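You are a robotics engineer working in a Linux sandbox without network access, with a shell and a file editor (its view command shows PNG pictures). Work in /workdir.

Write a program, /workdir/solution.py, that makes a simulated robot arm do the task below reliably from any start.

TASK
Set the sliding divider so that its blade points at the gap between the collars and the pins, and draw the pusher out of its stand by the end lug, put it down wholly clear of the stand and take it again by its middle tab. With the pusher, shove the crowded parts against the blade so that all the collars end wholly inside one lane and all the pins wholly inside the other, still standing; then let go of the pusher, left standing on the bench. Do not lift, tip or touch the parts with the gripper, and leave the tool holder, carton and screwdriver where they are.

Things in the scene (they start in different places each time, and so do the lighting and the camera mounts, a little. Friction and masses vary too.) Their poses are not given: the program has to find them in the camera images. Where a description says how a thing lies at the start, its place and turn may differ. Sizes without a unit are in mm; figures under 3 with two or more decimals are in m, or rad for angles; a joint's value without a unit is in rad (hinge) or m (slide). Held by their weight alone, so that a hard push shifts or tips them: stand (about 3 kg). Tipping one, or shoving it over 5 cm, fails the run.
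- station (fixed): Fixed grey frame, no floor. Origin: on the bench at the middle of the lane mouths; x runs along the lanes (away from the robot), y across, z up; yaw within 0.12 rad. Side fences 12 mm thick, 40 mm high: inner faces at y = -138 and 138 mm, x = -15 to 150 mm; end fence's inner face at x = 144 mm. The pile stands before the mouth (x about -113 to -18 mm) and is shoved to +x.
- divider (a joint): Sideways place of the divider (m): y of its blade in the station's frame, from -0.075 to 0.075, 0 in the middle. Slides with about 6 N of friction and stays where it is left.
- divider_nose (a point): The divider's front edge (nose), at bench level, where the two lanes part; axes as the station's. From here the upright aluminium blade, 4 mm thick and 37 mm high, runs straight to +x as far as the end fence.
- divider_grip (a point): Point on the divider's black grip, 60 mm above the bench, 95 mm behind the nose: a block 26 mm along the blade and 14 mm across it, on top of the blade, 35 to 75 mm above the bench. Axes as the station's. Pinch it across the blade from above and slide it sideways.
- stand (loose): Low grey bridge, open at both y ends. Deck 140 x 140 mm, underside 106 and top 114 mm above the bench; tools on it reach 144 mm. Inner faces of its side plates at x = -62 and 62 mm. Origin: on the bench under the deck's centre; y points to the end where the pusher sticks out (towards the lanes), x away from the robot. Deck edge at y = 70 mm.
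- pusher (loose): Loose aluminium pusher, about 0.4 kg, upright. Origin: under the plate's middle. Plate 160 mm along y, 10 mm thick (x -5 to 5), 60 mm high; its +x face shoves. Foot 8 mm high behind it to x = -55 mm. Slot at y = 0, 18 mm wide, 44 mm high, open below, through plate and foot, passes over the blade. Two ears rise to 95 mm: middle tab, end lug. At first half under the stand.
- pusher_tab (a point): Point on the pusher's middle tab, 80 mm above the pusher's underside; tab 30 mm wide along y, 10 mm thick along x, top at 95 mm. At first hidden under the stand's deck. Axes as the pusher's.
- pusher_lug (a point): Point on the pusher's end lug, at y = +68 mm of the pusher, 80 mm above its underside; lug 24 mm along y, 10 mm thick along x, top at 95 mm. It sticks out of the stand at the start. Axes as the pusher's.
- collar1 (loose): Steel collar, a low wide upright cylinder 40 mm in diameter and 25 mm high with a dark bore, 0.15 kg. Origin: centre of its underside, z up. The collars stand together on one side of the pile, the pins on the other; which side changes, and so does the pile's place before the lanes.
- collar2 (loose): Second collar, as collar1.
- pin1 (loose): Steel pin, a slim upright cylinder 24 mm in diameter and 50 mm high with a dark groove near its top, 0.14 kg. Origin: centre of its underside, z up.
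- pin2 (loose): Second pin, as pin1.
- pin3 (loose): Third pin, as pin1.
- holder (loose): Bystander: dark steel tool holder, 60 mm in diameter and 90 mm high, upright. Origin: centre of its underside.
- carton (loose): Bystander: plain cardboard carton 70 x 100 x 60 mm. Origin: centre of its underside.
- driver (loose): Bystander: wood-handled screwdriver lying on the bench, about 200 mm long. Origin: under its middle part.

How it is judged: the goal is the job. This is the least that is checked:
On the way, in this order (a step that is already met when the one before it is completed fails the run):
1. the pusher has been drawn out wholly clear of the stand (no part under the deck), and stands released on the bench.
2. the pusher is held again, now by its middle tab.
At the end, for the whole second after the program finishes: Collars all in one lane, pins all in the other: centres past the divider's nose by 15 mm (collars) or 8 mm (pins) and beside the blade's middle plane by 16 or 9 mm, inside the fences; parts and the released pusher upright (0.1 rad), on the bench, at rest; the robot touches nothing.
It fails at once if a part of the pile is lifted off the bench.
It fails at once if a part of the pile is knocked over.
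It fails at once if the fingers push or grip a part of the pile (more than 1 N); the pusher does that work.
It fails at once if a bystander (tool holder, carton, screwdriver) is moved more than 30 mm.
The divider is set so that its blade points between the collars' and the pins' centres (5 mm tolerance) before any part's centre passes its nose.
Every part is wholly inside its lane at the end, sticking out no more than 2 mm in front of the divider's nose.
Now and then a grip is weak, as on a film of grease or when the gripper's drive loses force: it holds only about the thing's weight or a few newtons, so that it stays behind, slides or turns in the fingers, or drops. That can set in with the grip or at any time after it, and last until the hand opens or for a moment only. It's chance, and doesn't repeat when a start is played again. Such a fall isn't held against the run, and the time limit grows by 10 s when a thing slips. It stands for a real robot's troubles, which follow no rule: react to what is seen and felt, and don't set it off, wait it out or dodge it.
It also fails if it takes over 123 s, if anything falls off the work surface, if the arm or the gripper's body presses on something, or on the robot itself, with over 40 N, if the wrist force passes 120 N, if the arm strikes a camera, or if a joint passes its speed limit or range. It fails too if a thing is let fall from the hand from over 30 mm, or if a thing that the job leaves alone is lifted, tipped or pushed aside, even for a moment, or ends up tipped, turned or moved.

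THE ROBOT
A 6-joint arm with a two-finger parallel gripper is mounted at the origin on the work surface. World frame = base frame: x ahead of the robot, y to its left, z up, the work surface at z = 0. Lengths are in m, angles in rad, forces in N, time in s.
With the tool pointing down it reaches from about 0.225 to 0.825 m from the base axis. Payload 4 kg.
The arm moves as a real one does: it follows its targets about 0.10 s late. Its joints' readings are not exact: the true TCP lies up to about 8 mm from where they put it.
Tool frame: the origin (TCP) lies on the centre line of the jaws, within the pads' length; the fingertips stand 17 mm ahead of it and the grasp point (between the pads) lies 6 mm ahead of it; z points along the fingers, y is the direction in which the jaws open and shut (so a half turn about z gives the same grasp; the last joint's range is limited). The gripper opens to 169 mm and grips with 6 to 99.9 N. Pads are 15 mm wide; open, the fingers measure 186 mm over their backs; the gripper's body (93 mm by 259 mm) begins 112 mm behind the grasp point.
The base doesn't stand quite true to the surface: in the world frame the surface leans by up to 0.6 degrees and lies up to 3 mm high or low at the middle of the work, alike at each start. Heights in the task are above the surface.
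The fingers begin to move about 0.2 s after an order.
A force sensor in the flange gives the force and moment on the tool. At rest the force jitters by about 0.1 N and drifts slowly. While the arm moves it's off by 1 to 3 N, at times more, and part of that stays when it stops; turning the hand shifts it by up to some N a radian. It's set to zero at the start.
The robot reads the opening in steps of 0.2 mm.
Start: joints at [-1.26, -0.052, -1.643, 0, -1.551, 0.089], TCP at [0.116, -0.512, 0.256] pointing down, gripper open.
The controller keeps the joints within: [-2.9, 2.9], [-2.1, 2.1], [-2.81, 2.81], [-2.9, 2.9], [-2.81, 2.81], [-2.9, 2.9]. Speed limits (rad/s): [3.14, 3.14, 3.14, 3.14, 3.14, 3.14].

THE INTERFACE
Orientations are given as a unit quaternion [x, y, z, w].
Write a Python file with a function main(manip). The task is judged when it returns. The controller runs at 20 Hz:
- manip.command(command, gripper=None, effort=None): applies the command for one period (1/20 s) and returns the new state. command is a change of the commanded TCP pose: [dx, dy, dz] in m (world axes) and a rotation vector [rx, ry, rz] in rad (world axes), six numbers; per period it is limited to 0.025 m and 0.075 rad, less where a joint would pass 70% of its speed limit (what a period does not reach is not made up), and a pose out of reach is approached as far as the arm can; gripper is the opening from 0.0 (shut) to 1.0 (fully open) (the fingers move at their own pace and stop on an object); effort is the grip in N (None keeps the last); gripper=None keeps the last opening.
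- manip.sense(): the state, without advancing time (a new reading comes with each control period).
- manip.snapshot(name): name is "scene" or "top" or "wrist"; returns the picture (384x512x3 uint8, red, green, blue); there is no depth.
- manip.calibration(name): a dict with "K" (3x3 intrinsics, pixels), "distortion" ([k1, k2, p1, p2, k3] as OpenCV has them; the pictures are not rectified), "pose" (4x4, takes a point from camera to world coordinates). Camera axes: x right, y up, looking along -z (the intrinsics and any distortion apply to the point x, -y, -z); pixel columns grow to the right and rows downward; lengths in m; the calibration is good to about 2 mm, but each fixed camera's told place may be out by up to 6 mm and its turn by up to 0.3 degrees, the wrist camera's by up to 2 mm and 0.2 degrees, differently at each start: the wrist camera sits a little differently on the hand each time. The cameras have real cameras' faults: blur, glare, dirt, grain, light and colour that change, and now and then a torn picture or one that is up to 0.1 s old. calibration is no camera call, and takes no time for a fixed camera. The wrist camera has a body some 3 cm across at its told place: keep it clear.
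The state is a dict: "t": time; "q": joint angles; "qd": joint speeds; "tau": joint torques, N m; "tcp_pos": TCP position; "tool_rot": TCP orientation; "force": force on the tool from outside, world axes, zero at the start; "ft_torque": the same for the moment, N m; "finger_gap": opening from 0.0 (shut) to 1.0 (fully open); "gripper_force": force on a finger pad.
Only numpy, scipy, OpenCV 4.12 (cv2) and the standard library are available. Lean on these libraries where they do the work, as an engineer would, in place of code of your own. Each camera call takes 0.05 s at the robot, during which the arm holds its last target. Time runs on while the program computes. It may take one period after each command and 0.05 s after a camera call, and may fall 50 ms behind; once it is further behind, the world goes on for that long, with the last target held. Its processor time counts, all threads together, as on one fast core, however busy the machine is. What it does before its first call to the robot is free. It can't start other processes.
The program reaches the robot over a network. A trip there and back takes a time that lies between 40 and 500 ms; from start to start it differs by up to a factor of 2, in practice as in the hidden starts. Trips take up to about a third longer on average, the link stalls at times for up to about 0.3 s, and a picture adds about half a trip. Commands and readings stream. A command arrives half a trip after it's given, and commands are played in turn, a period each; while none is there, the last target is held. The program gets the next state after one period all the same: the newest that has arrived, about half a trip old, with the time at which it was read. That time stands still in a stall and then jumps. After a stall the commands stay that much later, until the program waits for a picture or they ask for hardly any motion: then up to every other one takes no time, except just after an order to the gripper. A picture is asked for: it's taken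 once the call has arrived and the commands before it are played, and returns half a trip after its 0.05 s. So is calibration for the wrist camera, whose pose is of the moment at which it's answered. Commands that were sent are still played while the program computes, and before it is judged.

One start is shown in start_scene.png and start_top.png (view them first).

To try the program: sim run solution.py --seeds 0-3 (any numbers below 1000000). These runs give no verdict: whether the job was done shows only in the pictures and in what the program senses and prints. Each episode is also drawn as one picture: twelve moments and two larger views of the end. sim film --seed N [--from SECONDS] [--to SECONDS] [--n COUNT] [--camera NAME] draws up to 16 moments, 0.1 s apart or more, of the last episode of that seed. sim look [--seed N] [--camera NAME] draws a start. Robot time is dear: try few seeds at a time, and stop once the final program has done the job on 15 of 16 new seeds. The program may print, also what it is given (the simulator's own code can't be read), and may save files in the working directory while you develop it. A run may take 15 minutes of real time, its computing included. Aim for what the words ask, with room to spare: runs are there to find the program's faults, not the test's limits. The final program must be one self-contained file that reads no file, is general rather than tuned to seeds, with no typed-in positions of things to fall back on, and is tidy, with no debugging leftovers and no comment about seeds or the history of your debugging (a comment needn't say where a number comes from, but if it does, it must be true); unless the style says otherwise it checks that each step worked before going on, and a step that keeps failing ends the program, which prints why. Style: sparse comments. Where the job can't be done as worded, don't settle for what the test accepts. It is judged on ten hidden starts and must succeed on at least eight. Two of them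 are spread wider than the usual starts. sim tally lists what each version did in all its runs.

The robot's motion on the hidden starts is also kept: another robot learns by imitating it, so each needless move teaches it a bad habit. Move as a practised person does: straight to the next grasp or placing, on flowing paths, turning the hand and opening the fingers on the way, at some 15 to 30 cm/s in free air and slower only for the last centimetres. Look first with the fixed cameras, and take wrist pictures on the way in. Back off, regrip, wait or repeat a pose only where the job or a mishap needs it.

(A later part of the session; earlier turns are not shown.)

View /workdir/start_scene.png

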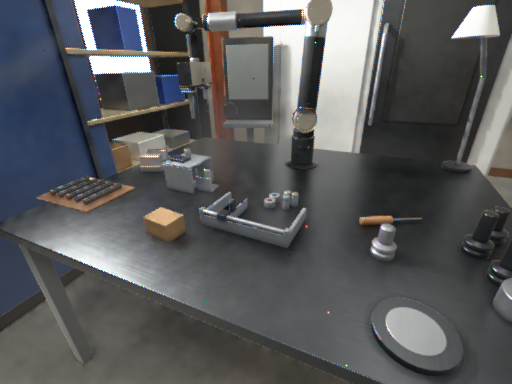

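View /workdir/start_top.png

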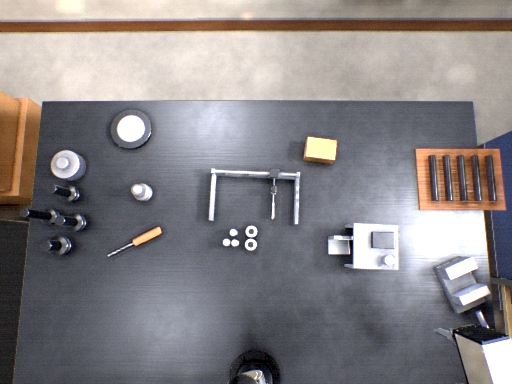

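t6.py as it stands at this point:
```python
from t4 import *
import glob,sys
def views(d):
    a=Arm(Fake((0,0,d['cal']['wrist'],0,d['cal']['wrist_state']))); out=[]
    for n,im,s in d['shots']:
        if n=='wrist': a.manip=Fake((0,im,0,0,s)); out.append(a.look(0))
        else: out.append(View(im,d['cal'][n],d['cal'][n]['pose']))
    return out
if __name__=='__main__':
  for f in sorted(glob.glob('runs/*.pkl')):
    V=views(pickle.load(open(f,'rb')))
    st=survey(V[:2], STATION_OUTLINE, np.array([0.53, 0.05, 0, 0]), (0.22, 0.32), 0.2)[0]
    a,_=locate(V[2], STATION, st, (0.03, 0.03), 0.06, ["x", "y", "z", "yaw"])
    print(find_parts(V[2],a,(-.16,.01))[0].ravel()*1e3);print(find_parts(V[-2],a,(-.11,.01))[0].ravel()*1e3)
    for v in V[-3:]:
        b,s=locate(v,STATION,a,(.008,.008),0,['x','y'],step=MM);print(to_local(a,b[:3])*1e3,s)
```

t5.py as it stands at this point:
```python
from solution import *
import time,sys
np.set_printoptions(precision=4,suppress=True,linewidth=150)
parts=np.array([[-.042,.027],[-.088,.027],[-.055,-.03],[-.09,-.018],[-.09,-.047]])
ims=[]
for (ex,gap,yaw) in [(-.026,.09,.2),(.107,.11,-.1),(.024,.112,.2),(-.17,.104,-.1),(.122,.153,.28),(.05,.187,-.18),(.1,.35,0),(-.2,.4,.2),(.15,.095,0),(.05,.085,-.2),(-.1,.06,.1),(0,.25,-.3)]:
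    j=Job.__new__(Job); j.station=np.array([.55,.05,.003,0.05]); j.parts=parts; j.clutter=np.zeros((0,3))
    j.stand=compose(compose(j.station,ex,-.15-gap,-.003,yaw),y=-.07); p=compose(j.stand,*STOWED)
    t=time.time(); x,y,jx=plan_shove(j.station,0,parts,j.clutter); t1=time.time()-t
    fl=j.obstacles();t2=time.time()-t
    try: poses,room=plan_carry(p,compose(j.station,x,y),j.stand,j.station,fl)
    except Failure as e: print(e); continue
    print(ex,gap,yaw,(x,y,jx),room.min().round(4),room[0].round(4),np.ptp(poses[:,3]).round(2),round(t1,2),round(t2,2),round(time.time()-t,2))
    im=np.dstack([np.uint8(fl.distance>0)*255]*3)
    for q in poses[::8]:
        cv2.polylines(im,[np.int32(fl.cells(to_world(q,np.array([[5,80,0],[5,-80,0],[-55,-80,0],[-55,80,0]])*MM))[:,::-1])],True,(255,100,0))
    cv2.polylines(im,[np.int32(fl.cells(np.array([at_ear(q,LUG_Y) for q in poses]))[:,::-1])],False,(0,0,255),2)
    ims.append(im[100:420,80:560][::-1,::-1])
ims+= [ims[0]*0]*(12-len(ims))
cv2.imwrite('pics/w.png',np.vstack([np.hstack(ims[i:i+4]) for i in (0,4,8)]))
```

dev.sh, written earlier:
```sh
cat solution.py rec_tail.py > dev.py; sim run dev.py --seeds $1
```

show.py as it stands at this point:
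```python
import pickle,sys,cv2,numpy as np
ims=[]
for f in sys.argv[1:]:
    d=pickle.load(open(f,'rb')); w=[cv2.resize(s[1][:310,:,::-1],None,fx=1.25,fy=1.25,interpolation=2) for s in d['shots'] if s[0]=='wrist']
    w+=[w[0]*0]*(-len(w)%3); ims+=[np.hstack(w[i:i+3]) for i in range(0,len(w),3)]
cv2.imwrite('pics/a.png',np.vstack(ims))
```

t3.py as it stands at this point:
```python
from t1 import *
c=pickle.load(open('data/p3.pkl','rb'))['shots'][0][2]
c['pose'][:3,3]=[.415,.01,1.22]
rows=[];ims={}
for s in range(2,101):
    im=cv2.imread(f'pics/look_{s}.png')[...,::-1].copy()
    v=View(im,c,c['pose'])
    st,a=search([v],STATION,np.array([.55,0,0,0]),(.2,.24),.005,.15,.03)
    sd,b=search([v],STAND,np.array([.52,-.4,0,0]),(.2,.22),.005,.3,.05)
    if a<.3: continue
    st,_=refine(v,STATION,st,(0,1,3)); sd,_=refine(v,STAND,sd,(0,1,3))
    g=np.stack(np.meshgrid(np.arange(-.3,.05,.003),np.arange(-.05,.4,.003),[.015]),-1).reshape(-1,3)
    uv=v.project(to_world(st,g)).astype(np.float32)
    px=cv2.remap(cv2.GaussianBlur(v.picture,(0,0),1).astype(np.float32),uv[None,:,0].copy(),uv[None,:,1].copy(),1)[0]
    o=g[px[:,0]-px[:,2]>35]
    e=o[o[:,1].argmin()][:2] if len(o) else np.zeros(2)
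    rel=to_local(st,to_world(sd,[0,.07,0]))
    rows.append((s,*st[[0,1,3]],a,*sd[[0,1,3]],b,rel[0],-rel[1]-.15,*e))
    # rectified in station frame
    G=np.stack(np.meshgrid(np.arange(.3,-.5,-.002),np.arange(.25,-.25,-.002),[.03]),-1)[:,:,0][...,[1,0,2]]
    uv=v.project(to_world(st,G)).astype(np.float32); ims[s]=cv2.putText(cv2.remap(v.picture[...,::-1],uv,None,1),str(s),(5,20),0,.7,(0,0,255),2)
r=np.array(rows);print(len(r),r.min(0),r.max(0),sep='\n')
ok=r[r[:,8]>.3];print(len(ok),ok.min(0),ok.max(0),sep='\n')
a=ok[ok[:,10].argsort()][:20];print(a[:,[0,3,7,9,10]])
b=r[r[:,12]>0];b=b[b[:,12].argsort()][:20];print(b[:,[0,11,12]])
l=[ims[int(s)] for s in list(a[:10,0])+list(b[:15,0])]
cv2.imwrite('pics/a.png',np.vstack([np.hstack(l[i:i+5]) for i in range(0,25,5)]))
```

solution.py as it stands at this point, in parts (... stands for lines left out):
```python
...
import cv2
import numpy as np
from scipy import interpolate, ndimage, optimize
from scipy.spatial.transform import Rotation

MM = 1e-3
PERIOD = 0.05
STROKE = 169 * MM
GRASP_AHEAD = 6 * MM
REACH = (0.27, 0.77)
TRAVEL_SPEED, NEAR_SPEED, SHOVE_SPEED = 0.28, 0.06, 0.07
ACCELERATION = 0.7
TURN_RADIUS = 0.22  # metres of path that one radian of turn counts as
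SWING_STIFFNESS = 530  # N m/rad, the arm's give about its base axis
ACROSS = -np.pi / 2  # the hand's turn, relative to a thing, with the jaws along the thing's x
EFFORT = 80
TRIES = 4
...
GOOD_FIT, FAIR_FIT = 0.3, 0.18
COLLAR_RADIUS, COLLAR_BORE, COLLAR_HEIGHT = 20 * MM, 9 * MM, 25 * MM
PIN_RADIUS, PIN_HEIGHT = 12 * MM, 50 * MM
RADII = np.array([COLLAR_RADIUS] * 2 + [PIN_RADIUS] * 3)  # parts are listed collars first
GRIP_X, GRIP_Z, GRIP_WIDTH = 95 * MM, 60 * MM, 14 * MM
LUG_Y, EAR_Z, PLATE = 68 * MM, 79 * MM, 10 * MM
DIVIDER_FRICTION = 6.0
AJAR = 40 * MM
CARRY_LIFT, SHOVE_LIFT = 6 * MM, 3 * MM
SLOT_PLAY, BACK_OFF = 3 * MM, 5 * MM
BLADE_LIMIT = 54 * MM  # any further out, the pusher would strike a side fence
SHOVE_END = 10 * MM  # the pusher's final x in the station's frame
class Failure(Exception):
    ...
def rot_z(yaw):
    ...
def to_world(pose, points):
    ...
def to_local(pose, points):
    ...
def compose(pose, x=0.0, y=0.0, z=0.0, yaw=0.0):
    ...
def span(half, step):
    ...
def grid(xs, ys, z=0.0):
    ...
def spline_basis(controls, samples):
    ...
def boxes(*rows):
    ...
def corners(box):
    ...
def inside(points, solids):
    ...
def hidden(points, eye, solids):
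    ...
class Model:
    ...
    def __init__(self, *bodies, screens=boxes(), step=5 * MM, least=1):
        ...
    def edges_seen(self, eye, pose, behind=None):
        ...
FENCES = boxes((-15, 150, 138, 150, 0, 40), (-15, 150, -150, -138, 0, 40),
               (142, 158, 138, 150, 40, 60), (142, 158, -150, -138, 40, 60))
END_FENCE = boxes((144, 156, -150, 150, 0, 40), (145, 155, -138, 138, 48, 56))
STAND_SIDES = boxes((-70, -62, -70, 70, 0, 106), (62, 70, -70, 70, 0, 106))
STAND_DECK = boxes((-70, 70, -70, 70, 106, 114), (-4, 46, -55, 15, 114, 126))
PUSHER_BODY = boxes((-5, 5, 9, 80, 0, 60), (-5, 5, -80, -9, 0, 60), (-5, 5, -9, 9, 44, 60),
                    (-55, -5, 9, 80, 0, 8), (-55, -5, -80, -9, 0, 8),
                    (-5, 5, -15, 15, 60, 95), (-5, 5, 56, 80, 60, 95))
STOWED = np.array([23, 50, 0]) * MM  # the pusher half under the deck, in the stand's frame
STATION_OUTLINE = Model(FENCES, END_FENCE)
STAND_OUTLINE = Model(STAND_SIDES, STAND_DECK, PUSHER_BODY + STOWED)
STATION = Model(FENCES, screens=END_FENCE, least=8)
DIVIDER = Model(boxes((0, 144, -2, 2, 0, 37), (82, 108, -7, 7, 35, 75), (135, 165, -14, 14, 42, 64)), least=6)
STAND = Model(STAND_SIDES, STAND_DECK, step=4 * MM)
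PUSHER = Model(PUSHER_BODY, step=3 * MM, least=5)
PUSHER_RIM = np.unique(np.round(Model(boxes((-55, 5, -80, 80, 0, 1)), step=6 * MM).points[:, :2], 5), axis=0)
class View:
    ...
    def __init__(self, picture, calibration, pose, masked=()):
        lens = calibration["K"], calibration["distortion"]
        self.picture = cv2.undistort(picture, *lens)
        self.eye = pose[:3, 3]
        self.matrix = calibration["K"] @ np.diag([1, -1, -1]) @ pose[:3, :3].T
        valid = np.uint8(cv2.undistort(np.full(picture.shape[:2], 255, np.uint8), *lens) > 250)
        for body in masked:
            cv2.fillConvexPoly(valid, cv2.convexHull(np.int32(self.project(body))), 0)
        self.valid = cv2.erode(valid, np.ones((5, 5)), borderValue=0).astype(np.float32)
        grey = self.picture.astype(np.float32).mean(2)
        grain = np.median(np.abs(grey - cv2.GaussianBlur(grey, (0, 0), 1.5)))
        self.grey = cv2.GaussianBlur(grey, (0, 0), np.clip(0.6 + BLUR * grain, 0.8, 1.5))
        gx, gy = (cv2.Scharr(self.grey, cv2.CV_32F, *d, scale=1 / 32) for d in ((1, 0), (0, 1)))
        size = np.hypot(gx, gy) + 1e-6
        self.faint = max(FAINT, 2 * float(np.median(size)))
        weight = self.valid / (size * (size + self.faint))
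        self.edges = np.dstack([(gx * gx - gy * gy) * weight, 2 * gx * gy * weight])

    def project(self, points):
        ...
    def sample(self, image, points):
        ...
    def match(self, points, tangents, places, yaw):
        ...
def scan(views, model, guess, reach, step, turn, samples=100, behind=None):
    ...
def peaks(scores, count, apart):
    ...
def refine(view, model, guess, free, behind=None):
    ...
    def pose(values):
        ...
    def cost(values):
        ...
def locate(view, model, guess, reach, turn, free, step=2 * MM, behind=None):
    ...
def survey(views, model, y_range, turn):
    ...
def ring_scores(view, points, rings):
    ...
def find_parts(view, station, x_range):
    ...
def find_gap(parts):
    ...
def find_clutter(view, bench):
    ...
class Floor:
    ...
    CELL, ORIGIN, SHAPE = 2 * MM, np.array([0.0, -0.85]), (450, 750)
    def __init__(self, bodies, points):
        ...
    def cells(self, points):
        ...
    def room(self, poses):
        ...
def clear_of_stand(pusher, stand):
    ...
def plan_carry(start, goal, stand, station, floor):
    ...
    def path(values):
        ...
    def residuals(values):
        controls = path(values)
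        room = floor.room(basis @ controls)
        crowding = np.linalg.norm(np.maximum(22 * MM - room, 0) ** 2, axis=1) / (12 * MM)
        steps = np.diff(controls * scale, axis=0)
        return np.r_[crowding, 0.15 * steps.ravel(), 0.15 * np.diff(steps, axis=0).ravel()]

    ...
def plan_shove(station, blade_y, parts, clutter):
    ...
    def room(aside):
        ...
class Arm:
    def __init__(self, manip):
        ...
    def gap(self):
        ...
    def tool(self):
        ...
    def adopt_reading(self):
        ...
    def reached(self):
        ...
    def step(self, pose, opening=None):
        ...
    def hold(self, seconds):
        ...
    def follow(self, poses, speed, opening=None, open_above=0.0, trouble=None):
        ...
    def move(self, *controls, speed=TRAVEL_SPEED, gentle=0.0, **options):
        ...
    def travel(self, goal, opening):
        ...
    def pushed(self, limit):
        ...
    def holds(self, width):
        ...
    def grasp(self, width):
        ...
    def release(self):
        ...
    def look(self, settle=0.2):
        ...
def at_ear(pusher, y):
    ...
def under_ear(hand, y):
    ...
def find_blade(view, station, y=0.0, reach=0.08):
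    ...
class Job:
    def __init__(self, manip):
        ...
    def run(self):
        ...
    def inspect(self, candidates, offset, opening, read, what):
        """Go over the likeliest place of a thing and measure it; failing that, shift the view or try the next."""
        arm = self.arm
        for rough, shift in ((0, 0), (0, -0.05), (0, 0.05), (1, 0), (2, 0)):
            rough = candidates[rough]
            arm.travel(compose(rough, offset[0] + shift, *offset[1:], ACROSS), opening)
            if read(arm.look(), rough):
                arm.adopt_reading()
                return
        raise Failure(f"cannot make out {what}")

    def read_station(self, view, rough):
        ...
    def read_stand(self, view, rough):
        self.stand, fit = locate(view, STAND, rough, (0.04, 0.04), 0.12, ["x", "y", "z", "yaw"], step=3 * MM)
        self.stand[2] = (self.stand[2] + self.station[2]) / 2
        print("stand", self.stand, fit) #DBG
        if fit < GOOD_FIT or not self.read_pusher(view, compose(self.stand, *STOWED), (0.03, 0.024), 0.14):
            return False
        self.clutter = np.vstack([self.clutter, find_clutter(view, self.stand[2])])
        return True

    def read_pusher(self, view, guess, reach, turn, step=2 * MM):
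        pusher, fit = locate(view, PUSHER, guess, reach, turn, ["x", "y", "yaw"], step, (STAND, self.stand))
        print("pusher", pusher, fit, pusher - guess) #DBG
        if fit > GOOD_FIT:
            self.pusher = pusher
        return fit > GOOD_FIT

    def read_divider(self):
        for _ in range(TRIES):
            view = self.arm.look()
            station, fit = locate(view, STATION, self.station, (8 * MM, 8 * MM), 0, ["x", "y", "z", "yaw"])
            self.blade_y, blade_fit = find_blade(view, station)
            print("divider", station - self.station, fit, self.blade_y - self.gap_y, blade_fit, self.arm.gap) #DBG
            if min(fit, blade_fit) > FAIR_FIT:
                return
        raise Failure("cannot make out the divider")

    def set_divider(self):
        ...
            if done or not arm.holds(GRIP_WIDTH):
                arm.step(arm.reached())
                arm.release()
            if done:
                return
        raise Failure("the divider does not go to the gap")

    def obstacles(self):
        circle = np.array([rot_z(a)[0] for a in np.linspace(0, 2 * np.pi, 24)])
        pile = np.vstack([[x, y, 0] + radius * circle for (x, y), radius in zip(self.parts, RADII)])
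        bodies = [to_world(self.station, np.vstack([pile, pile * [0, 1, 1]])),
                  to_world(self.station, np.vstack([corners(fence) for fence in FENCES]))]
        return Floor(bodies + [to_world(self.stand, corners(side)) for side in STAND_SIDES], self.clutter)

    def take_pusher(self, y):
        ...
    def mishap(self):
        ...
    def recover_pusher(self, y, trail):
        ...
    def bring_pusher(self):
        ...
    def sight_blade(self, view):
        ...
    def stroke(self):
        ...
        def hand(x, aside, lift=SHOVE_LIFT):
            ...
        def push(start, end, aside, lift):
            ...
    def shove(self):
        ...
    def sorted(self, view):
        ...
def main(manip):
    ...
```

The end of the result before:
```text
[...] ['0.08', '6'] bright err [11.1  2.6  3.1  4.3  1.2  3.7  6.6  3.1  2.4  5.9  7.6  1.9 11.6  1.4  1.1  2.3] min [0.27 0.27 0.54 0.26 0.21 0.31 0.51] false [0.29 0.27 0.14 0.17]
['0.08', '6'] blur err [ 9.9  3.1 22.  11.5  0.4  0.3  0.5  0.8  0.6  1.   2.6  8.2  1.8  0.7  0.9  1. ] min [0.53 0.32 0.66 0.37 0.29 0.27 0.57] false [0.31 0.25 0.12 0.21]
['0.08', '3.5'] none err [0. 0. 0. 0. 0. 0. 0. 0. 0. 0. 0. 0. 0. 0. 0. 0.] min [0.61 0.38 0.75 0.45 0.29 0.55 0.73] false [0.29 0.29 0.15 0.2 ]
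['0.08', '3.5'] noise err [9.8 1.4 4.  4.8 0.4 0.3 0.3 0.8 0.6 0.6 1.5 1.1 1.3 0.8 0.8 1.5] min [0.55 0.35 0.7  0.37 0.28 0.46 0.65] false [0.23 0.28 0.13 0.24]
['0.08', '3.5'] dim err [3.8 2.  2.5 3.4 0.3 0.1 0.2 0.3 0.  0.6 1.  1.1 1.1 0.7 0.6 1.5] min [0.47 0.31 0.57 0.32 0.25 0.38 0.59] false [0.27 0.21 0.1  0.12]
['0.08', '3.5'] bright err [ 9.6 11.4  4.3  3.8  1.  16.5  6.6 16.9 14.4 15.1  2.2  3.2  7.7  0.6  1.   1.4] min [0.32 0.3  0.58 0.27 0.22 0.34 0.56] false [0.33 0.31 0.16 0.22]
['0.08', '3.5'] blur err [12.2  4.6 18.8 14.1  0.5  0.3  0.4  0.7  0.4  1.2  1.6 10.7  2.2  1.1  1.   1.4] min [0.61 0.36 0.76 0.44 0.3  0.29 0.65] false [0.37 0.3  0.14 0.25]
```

```bash
cd /workdir; rm lk/wrist_*; for s in $(seq 2 100); do for c in wrist scene; do mv $(sim look --seed $s --camera $c | sed 's/picture: //') lk/${c}_$s.png; done; done; python3 - <<'E'
import cv2,numpy as np
out=[]
for c,sl in (('wrist',np.s_[80:280,130:480]),('scene',np.s_[140:260,120:380]),('top',np.s_[140:290,180:420])):
    r=[]
    for s in range(2,101):
        g=cv2.imread(f'lk/{c}_{s}.png').astype(np.float32).mean(2)[sl]
        r.append((s,np.median(g),np.median(np.abs(g-cv2.GaussianBlur(g,(0,0),1.5)))))
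    r=np.array(r)
    b=r[np.argsort(-r[:,1])[:4]];d=r[np.argsort(r[:,1])[:2]];n=r[np.argsort(-r[:,2])[:2]]
    print(c,b.round().tolist(),d.round().tolist(),n.round(1).tolist())
    ims=[cv2.putText(cv2.imread(f'lk/{c}_{int(s)}.png'),str(int(s)),(5,25),0,.9,(0,0,255),2) for s in np.r_[b[:,0],d[:,0],n[:,0]]]
    out+=[np.hstack(ims[:4]),np.hstack(ims[4:])]
cv2.imwrite('pics/a.png',cv2.resize(np.vstack(out),None,fx=.8,fy=.8,interpolation=3))
E
```

View /workdir/pics/a.png

```text
wrist [[83.0, 159.0, 3.0], [37.0, 155.0, 1.0], [62.0, 151.0, 0.0], [71.0, 150.0, 1.0]] [[69.0, 62.0, 1.0], [5.0, 78.0, 2.0]] [[50.0, 111.3, 25.1], [87.0, 98.3, 24.6]]
scene [[12.0, 163.0, 1.0], [72.0, 162.0, 1.0], [27.0, 153.0, 1.0], [64.0, 147.0, 1.0]] [[43.0, 73.0, 1.0], [88.0, 73.0, 0.0]] [[48.0, 101.7, 7.6], [45.0, 93.7, 7.5]]
top [[11.0, 255.0, 0.0], [56.0, 255.0, 0.0], [18.0, 233.0, 2.0], [54.0, 226.0, 2.0]] [[25.0, 74.0, 5.0], [94.0, 74.0, 2.0]] [[87.0, 136.3, 13.4], [65.0, 100.3, 11.3]]
```

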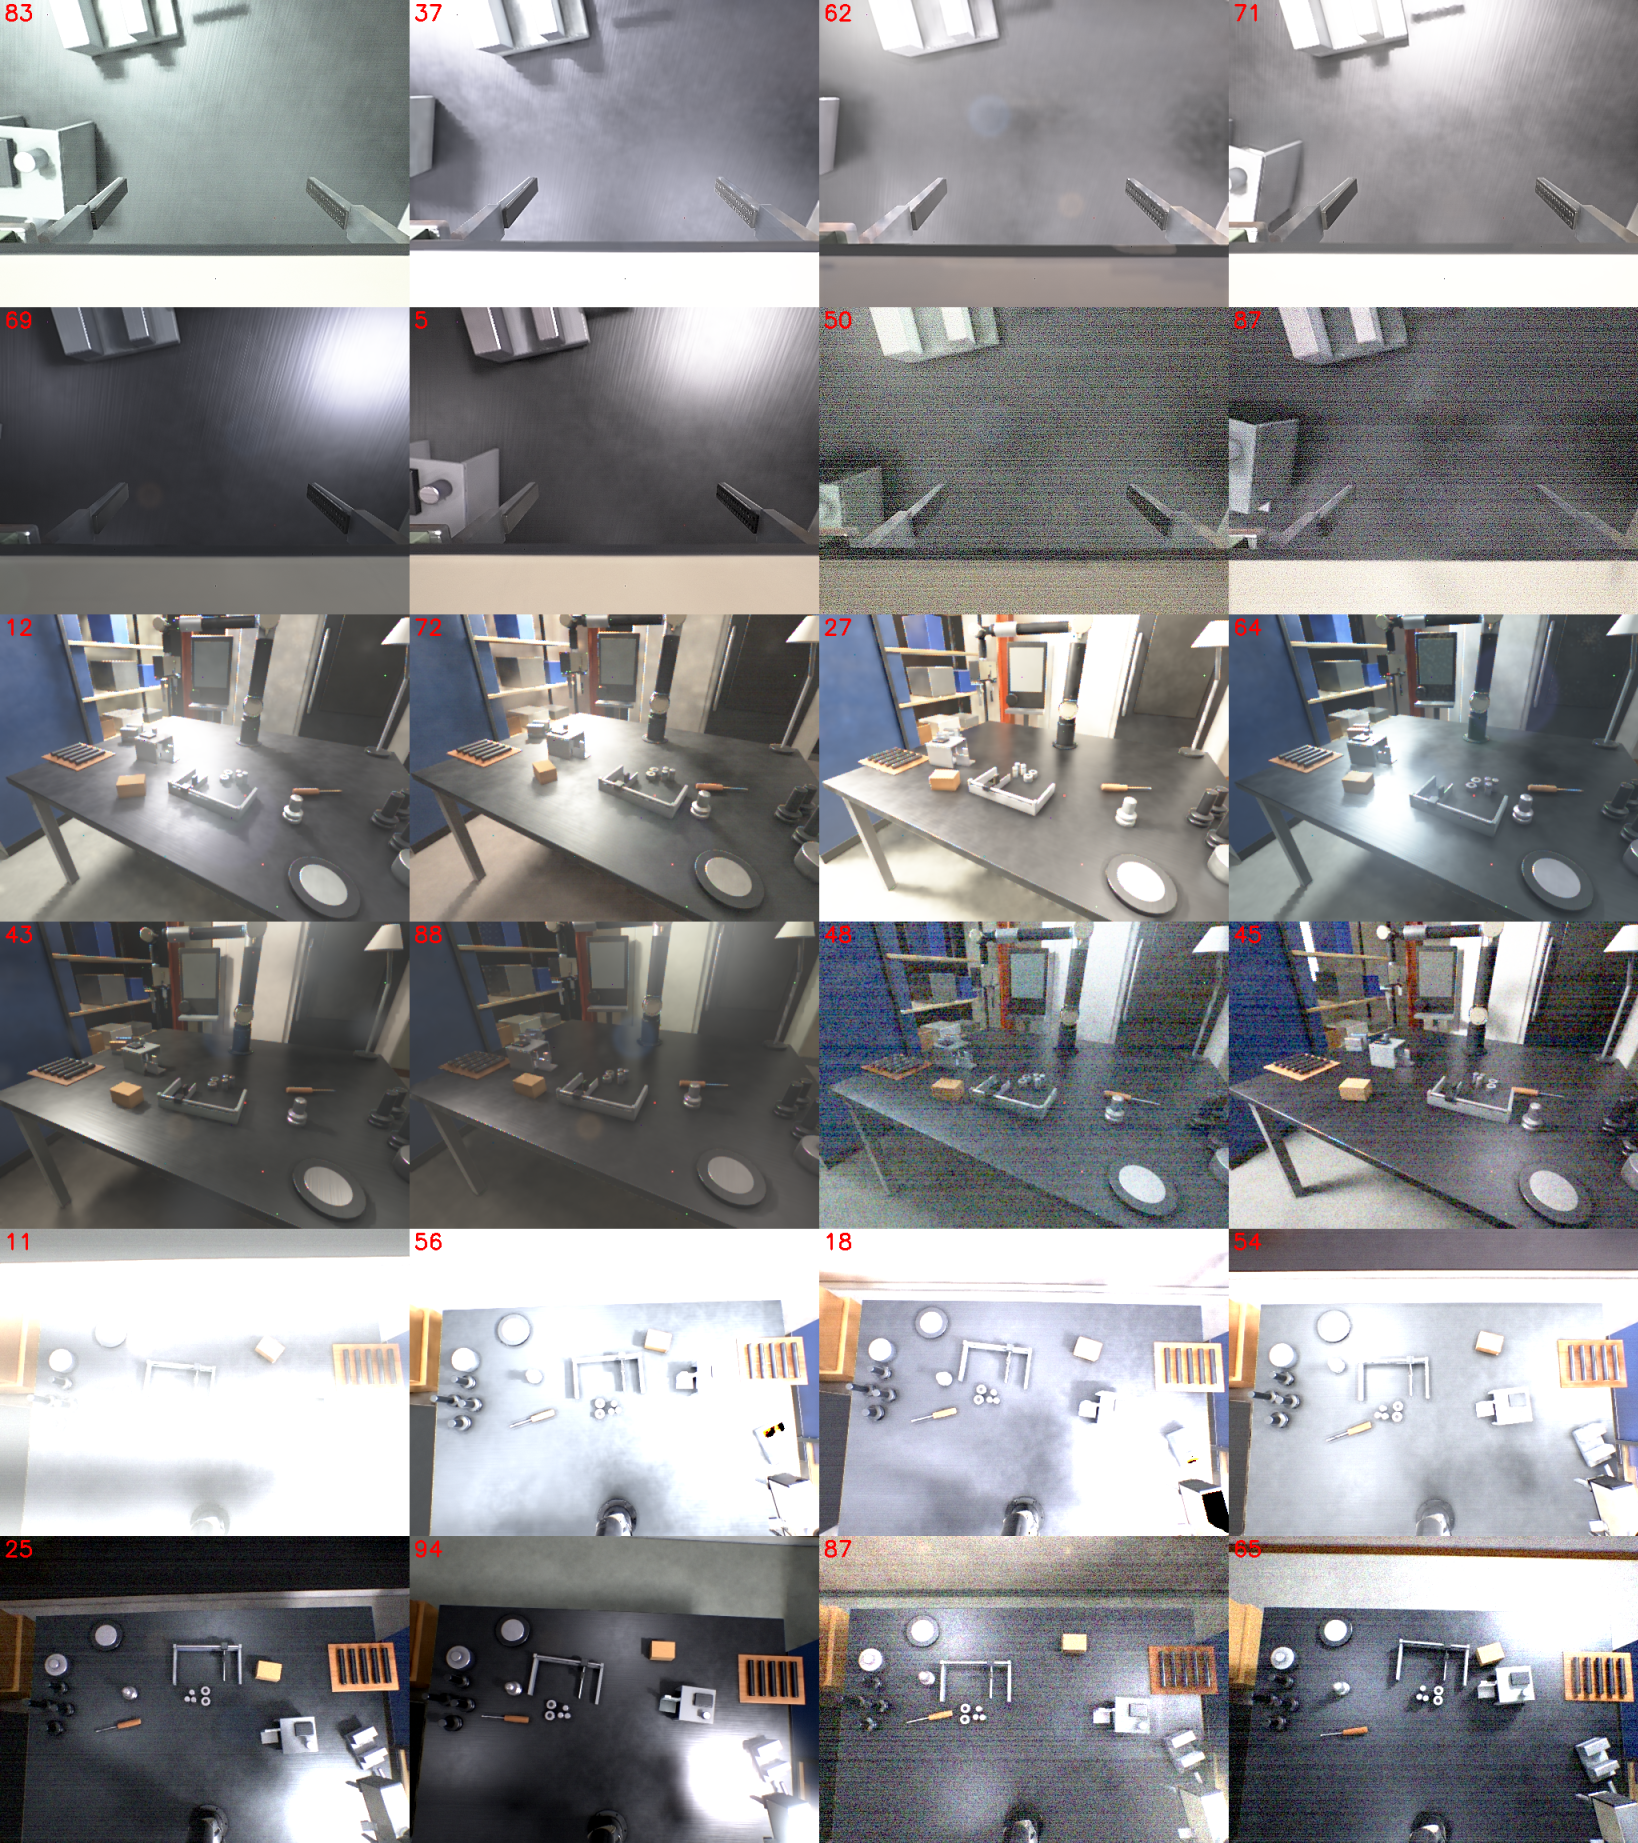

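```bash
cd /workdir; python3 - <<'E'
s=open('solution.py').read()
def rep(a,b):
    global s
    assert s.count(a)==1,a
    s=s.replace(a,b)
rep("BLUR=0.08\nFAINT=6.0\n","")
rep("BLUR * grain","0.08 * grain"); rep("max(FAINT,","max(5.0,")
rep("(0, -0.05), (0, 0.05), (1, 0)","(0, -0.08), (0, 0.08), (1, 0)")
rep("(0.04, 0.04), 0.12,","(0.045, 0.045), 0.18,")
i=s.index('    def read_divider');j=s.index('    def obstacles')
s=s[:i]+'''    def read_divider(self, view):
        station, fit = locate(view, STATION, self.station, (8 * MM, 8 * MM), 0, ["x", "y", "z", "yaw"])
        blade_y, blade_fit = find_blade(view, station)
        print("divider", station - self.station, fit, blade_y - self.gap_y, blade_fit, self.arm.gap) #DBG
        return blade_y if min(fit, blade_fit) > FAIR_FIT else None

    def set_divider(self):
        arm = self.arm
        grip = compose(self.station, GRIP_X, self.blade_y, GRIP_Z + GRASP_AHEAD)
        arm.move(compose(grip, z=0.09), compose(grip, z=0.05), grip, gentle=15 * MM, opening=AJAR)
        for _ in range(2 * TRIES):
            held = arm.grasp(GRIP_WIDTH)
            start = arm.reached()
            if held:
                # The arm gives under the slide's friction, so aim that much beyond the gap.
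                way = self.gap_y - self.blade_y
                give = DIVIDER_FRICTION * (start[:2] ** 2).sum() / SWING_STIFFNESS
                arm.move(compose(start, y=way + np.sign(way) * give), speed=0.12, trouble=arm.pushed(35))
            seen = self.read_divider(arm.look())
            felt = self.blade_y + to_local(start, arm.reached()[:3])[1]
            print("felt", felt - self.gap_y) #DBG
            held = held and arm.holds(GRIP_WIDTH)
            agree = seen is not None and (abs(seen - felt) < 6 * MM or not held)
            self.blade_y = seen if agree else felt
            done = (agree or held) and abs(self.blade_y - self.gap_y) < 2.5 * MM
            if done or not held:
                arm.step(arm.reached())
                arm.release()
            if done:
                return
        raise Failure("the divider does not go to the gap")

'''+s[j:]
open('solution.py','w').write(s)
E
mv runs/* old; for s in 50 62 69 5 56; do sh dev.sh $s | grep -v drawn | cut -c1-190; done
```

```text
seed 50: ran (26.02 s, 0.78 s of it while the program computed)
  peaks (forces smoothed over 0.04 s; joint_speed as a share of its limit): {'wrist_N': 13.63, 'joint_speed': 0.44}
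  printed:
    [1.0] rough [0.5855 0.0991 0.     0.11  ] [ 0.4473 -0.3353  0.      0.1478]
    [5.6] station [0.5912 0.1008 0.0045 0.1208] 0.6065 -0.0708 0.3848 [[-0.042  0.013] [-0.089  0.018] [-0.046 -0.056] [-0.08  -0.064] [-0.082 -0.034]] 0.7867 -0.0127 0.015
    [10.0] divider [ 0.0014 -0.0019 -0.0018 -0.0069] 0.4278 -0.0001 0.2974 0.0137
    [10.0] felt -0.0002
    [13.7] stand [ 0.456  -0.3319  0.0029  0.1139] 0.4727
    [13.7] pusher [ 0.4659 -0.2825  0.0029  0.1002] 0.6884 [-0.0073 -0.0029  0.     -0.0137]
    [13.7] plan -0.128 0.0 -0.123 0.0134 0.1481
    [18.9] pusher [0.4624 0.0744 0.0045 0.1288] 0.6299 [-0.0033  0.0016  0.      0.008 ]
    [18.9] sight 0.0017 0.4882 [-0.     0.016]
    [24.5] pusher [0.6016 0.0885 0.0045 0.112 ] 0.6916 [ 0.0289  0.0011  0.     -0.0088]
    [24.5] end [[ 0.0738  0.008 ] [ 0.0338  0.024 ] [ 0.0268 -0.077 ] [ 0.0278 -0.051 ] [ 0.0268 -0.026 ]] 0.4969 0.0036 0.0148
    [24.5] Done: the collars and the pins stand in separate lanes.
    runs/27505_65_723.pkl
1 run
seed 62: ran (30.72 s, 1.02 s of it while the program computed)
  peaks (forces smoothed over 0.04 s; joint_speed as a share of its limit): {'wrist_N': 11.47, 'joint_speed': 0.43}
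  printed:
    [1.4] rough [ 0.4857  0.154   0.     -0.0296] [ 0.5424 -0.4371  0.     -0.0888]
    [6.2] station [ 0.4956  0.1616  0.0046 -0.045 ] 0.6786 -0.0616 0.3885 [[-0.042  0.04 ] [-0.086  0.045] [-0.079 -0.036] [-0.05  -0.016] [-0.08  -0.008]] 0.8376 0.0139 0.016
    [10.9] divider [-0.0008 -0.0041 -0.0004 -0.0006] 0.5632 0.0028 0.3655 0.0137
    [10.9] felt 0.0014
    [11.9] divider [-0.0009 -0.0042 -0.0004 -0.0006] 0.5735 0.0021 0.3716 0.0137
    [11.9] felt 0.0026
    [16.2] stand [ 0.5521 -0.4422  0.0041 -0.0736] 0.5626
    [16.2] pusher [ 0.5816 -0.3933  0.0041 -0.0994] 0.7394 [ 0.0029  0.0008  0.     -0.0258]
    [16.2] plan -0.125 0.0 -0.12 0.0142 0.2339
    [23.2] pusher [ 0.3706  0.1834  0.0046 -0.0419] 0.6945 [-0.0009  0.0002  0.      0.0031]
    [23.2] sight 0.0012 0.5146 [-0.0019  0.015 ]
    [29.2] pusher [ 0.5056  0.1765  0.0046 -0.0565] 0.7073 [ 0.0292 -0.0032  0.     -0.0115]
    [29.2] end [[ 0.0355  0.053 ] [ 0.0745  0.037 ] [ 0.0275 -0.048 ] [ 0.0285  0.003 ] [ 0.0285 -0.023 ]] 0.4983 0.0023 0.0155
    [29.2] Done: the collars and the pins stand in separate lanes.
    runs/27547_22_252.pkl
1 run
seed 69: ran (26.97 s, 0.74 s of it while the program computed)
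  peaks (forces smoothed over 0.04 s; joint_speed as a share of its limit): {'wrist_N': 13.23, 'joint_speed': 0.43}
  printed:
    [1.0] rough [0.6164 0.1452 0.     0.0528] [ 0.5833 -0.4015  0.     -0.1474]
    [5.7] station [0.6209 0.1459 0.0041 0.0628] 0.6444 -0.0656 0.535 [[-0.041 -0.019] [-0.086 -0.024] [-0.047  0.046] [-0.082  0.059] [-0.081  0.031]] 0.7927 0.0078 0.018
    [10.0] divider [ 0.0026 -0.0014 -0.0016  0.0008] 0.4933 -0.0011 0.4191 0.0137
    [10.0] felt -0.0011
    [13.9] stand [ 0.5872 -0.4062  0.0018 -0.0919] 0.5456
    [13.9] pusher [ 0.6153 -0.3571  0.0018 -0.1294] 0.7307 [ 0.0006  0.0014  0.     -0.0374]
    [13.9] plan -0.125 0.0 -0.12 0.0134 0.1059
    [20.0] pusher [0.4941 0.145  0.0041 0.0688] 0.6715 [-0.0016  0.0001  0.      0.006 ]
    [20.0] sight 0.0014 0.5448 [0.0017 0.018 ]
    [25.4] pusher [0.629  0.1525 0.0041 0.0572] 0.7388 [ 0.0285 -0.0003  0.     -0.0056]
    [25.4] end [[ 0.0715 -0.016 ] [ 0.0345 -0.034 ] [ 0.0265  0.071 ] [ 0.0265  0.021 ] [ 0.0275  0.046 ]] 0.4963 -0.0002 0.0145
    [25.4] Done: the collars and the pins stand in separate lanes.
    runs/27586_22_368.pkl
1 run
seed 5: ran (28.91 s, 0.74 s of it while the program computed)
  peaks (forces smoothed over 0.04 s; joint_speed as a share of its limit): {'wrist_N': 12.78, 'joint_speed': 0.41}
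  printed:
    [1.2] rough [ 0.6143  0.2048  0.     -0.0485] [ 0.404  -0.3754  0.      0.13  ]
    [6.2] station [ 0.6175  0.209   0.0026 -0.0454] 0.6697 -0.0739 0.5107 [[-0.043  0.034] [-0.088  0.034] [-0.085 -0.013] [-0.052 -0.03 ] [-0.082 -0.043]] 0.8137 0.0083 0.015
    [10.9] divider [ 0.002  -0.0018 -0.0011  0.0003] 0.5067 -0.0017 0.4054 0.0137
    [10.9] felt -0.0017
    [15.1] stand [ 0.4108 -0.3809  0.0005  0.1105] 0.5128
    [15.1] pusher [ 0.4242 -0.3297  0.0005  0.091 ] 0.7116 [-0.004  -0.001   0.     -0.0195]
    [15.1] plan -0.127 0.0 -0.122 0.0147 0.091
    [21.6] pusher [ 0.488   0.222   0.0026 -0.0335] 0.6687 [-0.003   0.0006  0.      0.0119]
    [21.6] sight 0.0026 0.539 [0.0004 0.014 ]
    [27.4] pusher [ 0.6256  0.2161  0.0026 -0.0597] 0.7176 [ 0.0276 -0.003   0.     -0.0143]
    [27.4] end [[ 0.0757  0.037 ] [ 0.0337  0.034 ] [ 0.0257 -0.056 ] [ 0.0257 -0.007 ] [ 0.0257 -0.032 ]] 0.4447 0.0007 0.0137
    [27.4] Done: the collars and the pins stand in separate lanes.
    runs/27628_4_347.pkl
1 run
seed 56: ran (29.73 s, 0.72 s of it while the program computed)
  peaks (forces smoothed over 0.04 s; joint_speed as a share of its limit): {'wrist_N': 13.21, 'joint_speed': 0.43}
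  printed:
    [1.0] rough [0.5352 0.0141 0.     0.0683] [ 0.5856 -0.4111  0.     -0.0128]
    [5.1] station [0.5439 0.0152 0.003  0.0604] 0.6452 -0.0644 0.4026 [[-0.044  0.046] [-0.089  0.05 ] [-0.084 -0.001] [-0.053 -0.014] [-0.081 -0.03 ]] 0.8257 0.0203 0.015
    [9.8] divider [ 0.0022 -0.0011 -0.0013  0.0014] 0.4774 -0.0009 0.4755 0.0137
    [9.8] felt -0.0005
    [13.5] stand [ 0.5848 -0.4215  0.0006 -0.0207] 0.4756
    [13.5] pusher [ 0.6047 -0.3663  0.0006 -0.0229] 0.6283 [-0.0041  0.0056  0.     -0.0022]
    [13.5] plan -0.128 0.0 -0.123 0.0138 0.4246
    [19.6] pusher [0.4124 0.0267 0.003  0.0636] 0.6198 [-0.0026 -0.0002  0.      0.0032]
    [19.6] sight 0.0031 0.5219 [-0.0003  0.015 ]
    [23.2] pusher [0.4198 0.0297 0.003  0.0568] 0.6879 [-0.0047  0.0373  0.     -0.0036]
    [28.2] pusher [0.5512 0.0374 0.003  0.0542] 0.7114 [ 0.0286  0.0009  0.     -0.0062]
    [28.2] end [[ 0.0346  0.059 ] [ 0.0716  0.041 ] [ 0.0266  0.006 ] [ 0.0266 -0.044 ] [ 0.0266 -0.019 ]] 0.506 0.0012 0.0146
    [28.2] Done: the collars and the pins stand in separate lanes.
    runs/27673_47_874.pkl
1 run
```

```bash
cd /workdir; cat > t9.py <<'E'
from t6 import *
c=pickle.load(open('data/p3.pkl','rb'))['shots'][0][2]; c['pose'][:3,3]=[.415,.01,1.22]
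ims=[]
for s in range(2,101):
    v=View(cv2.imread(f'lk/top_{s}.png')[...,::-1].copy(),c,c['pose'])
    st=survey([v],STATION_OUTLINE,(-.15,.3),.15)[0]
    if st[1]<.13: continue
    G=to_world(st,grid(np.arange(.1,-.25,-.002),np.arange(.3,-.1,-.002),.015))
    im=v.sample(v.picture[...,::-1].copy(),G); cv2.rectangle(im,(90,45),(185,145),(0,0,255)); ims.append(cv2.putText(im,str(s),(5,20),0,.6,(0,0,255),2))
ims+=[ims[0]*0]*(-len(ims)%8)
cv2.imwrite('pics/a.png',np.vstack([np.hstack(ims[i:i+8]) for i in range(0,len(ims),8)]))
E
python3 t9.py
```

View /workdir/pics/a.png

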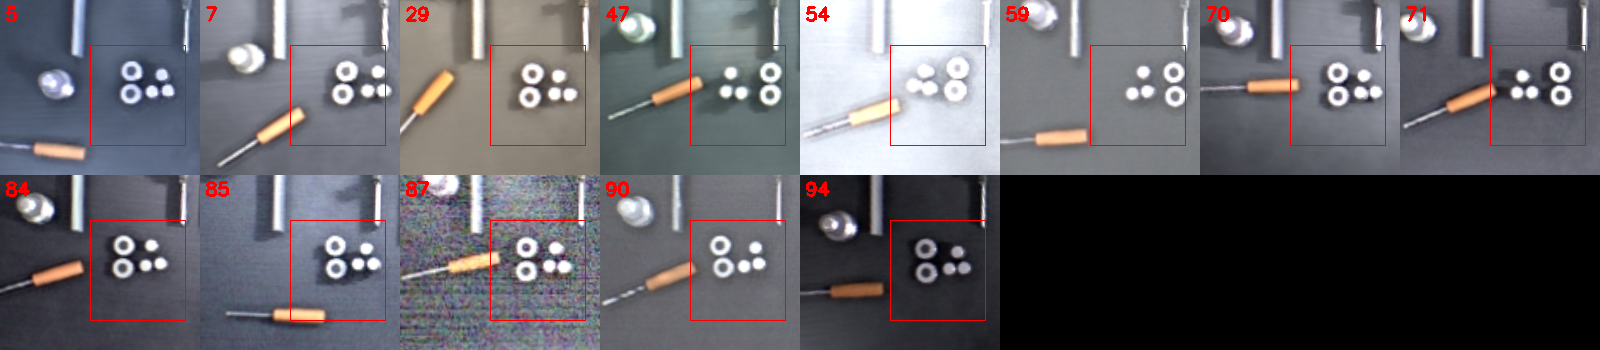

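```bash
cd /workdir; python3 - <<'E'
s=open('solution.py').read()
def rep(a,b):
    global s
    assert s.count(a)==1,a
    s=s.replace(a,b)
rep('''        room = floor.room(basis @ controls)
''','''        poses = basis @ controls
        room = floor.room(poses)
        lug = np.hypot(poses[:, 0] - LUG_Y * np.sin(poses[:, 3]), poses[:, 1] + LUG_Y * np.cos(poses[:, 3]))
''')
rep("np.r_[crowding, 0.15","np.r_[crowding, np.maximum(REACH[0] - lug, 0), 0.15")
rep("REACH = (0.27, 0.77)","REACH = (0.25, 0.78)")
rep("abs(self.blade_y - self.gap_y) < 2.5 * MM","abs(self.blade_y - self.gap_y) < 3 * MM")
open('solution.py','w').write(s)
E
python3 t5.py | awk '{print $1,$2,$3,$7,$9,$12}'; for s in 54 65; do sh dev.sh $s | grep -v drawn | cut -c1-190; done; sim tally | tail -3
```

```text
-0.026 0.09 0.2 0.0133 0.59 0.14
0.107 0.11 -0.1 0.0067 1.63 0.68
0.024 0.112 0.2 0.0133 0.78 0.14
-0.17 0.104 -0.1 0.0133 0.11 0.08
0.122 0.153 0.28 0.0133 0.99 0.34
0.05 0.187 -0.18 0.0133 0.84 0.43
0.1 0.35 0 0.0133 0.34 0.11
-0.2 0.4 0.2 0.0133 0.2 0.08
0.15 0.095 0 0.0047 1.61 0.83
there is no the behind 
-0.1 0.06 0.1 0.0133 0.27 0.15
0 0.25 -0.3 0.0133 0.59 0.12
seed 54: ran (26.41 s, 1.04 s of it while the program computed)
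  peaks (forces smoothed over 0.04 s; joint_speed as a share of its limit): {'wrist_N': 13.27, 'joint_speed': 0.44}
  printed:
    [0.9] rough [0.5194 0.1694 0.     0.0132] [ 0.4726 -0.3176  0.      0.0914]
    [5.7] station [0.5265 0.1731 0.0035 0.0252] 0.6258 -0.0734 0.4325 [[-0.044 -0.016] [-0.089 -0.011] [-0.052  0.046] [-0.085  0.037] [-0.08   0.067]] 0.8246 0.0151 0.016
    [10.2] divider [ 0.0001 -0.0003 -0.002   0.0014] 0.4898 -0.0011 0.3804 0.0137
    [10.2] felt -0.0007
    [13.8] stand [ 0.4771 -0.3158  0.0013  0.1108] 0.4707
    [13.8] pusher [ 0.4975 -0.2668  0.0013  0.1248] 0.7769 [ 0.0031 -0.0033  0.      0.014 ]
    [13.8] plan -0.128 0.0 -0.123 0.01 0.1397
    [19.5] pusher [0.3967 0.1856 0.0035 0.0328] 0.6655 [-0.0015  0.0017  0.      0.0076]
    [19.5] sight 0.0031 0.5209 [0.001 0.016]
    [24.9] pusher [0.5363 0.1883 0.0035 0.0154] 0.7457 [ 0.0302 -0.0014  0.     -0.0098]
    [24.9] end [[ 0.0638 -0.037 ] [ 0.0358 -0.008 ] [ 0.0288  0.076 ] [ 0.0288  0.027 ] [ 0.0288  0.052 ]] 0.5139 0.0004 0.0158
    [24.9] Done: the collars and the pins stand in separate lanes.
    runs/27793_26_591.pkl
1 run
seed 65: ran (27.37 s, 1.43 s of it while the program computed)
  peaks (forces smoothed over 0.04 s; joint_speed as a share of its limit): {'wrist_N': 9.56, 'joint_speed': 0.43}
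  printed:
    [1.2] rough [ 0.6288  0.0169  0.     -0.07  ] [ 0.598  -0.3168  0.      0.11  ]
    [6.4] station [ 0.6307  0.0146  0.005  -0.0541] 0.6424 -0.0566 0.4187 [[-0.044 -0.035] [-0.087 -0.036] [-0.081  0.043] [-0.085  0.016] [-0.044  0.031]] 0.8376 -0.0078 0.019
    [10.8] divider [-0.0002 -0.0016 -0.0015 -0.0001] 0.5903 0.0008 0.4689 0.0137
    [10.8] felt 0.0003
    [14.3] stand [ 0.6056 -0.3214  0.0042  0.1074] 0.6084
    [14.3] pusher [ 0.6198 -0.2681  0.0042  0.0977] 0.7415 [-0.0033  0.0011  0.     -0.0097]
    [14.3] plan -0.126 0.0 -0.121 0.0138 0.433
    [20.0] pusher [ 0.5025  0.0163  0.005  -0.051 ] 0.7138 [-0.0021  0.0019  0.      0.0031]
    [20.0] sight 0.0017 0.4995 [-0.0005  0.019 ]
    [25.8] pusher [ 0.6385  0.0068  0.005  -0.0556] 0.738 [ 0.028  -0.0036  0.     -0.0015]
    [25.8] end [[ 0.0747 -0.029 ] [ 0.0347 -0.039 ] [ 0.0277  0.006 ] [ 0.0277  0.055 ] [ 0.1007 -0.006 ]] 0.459 -0.0001 0.0147
    [25.8] Done: the collars and the pins stand in separate lanes.
    runs/27834_30_797.pkl
1 run
version 8, dev.py: 5 runs, on seeds 5,50,56,62,69; peak wrist force 14 N, highest fall 0 mm, largest shift of a thing to be left alone 0 mm
version 9, dev.py: 2 runs, on seeds 54,65; peak wrist force 13 N, highest fall 0 mm, largest shift of a thing to be left alone 0 mm
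The program as it stands hasn't run.
```

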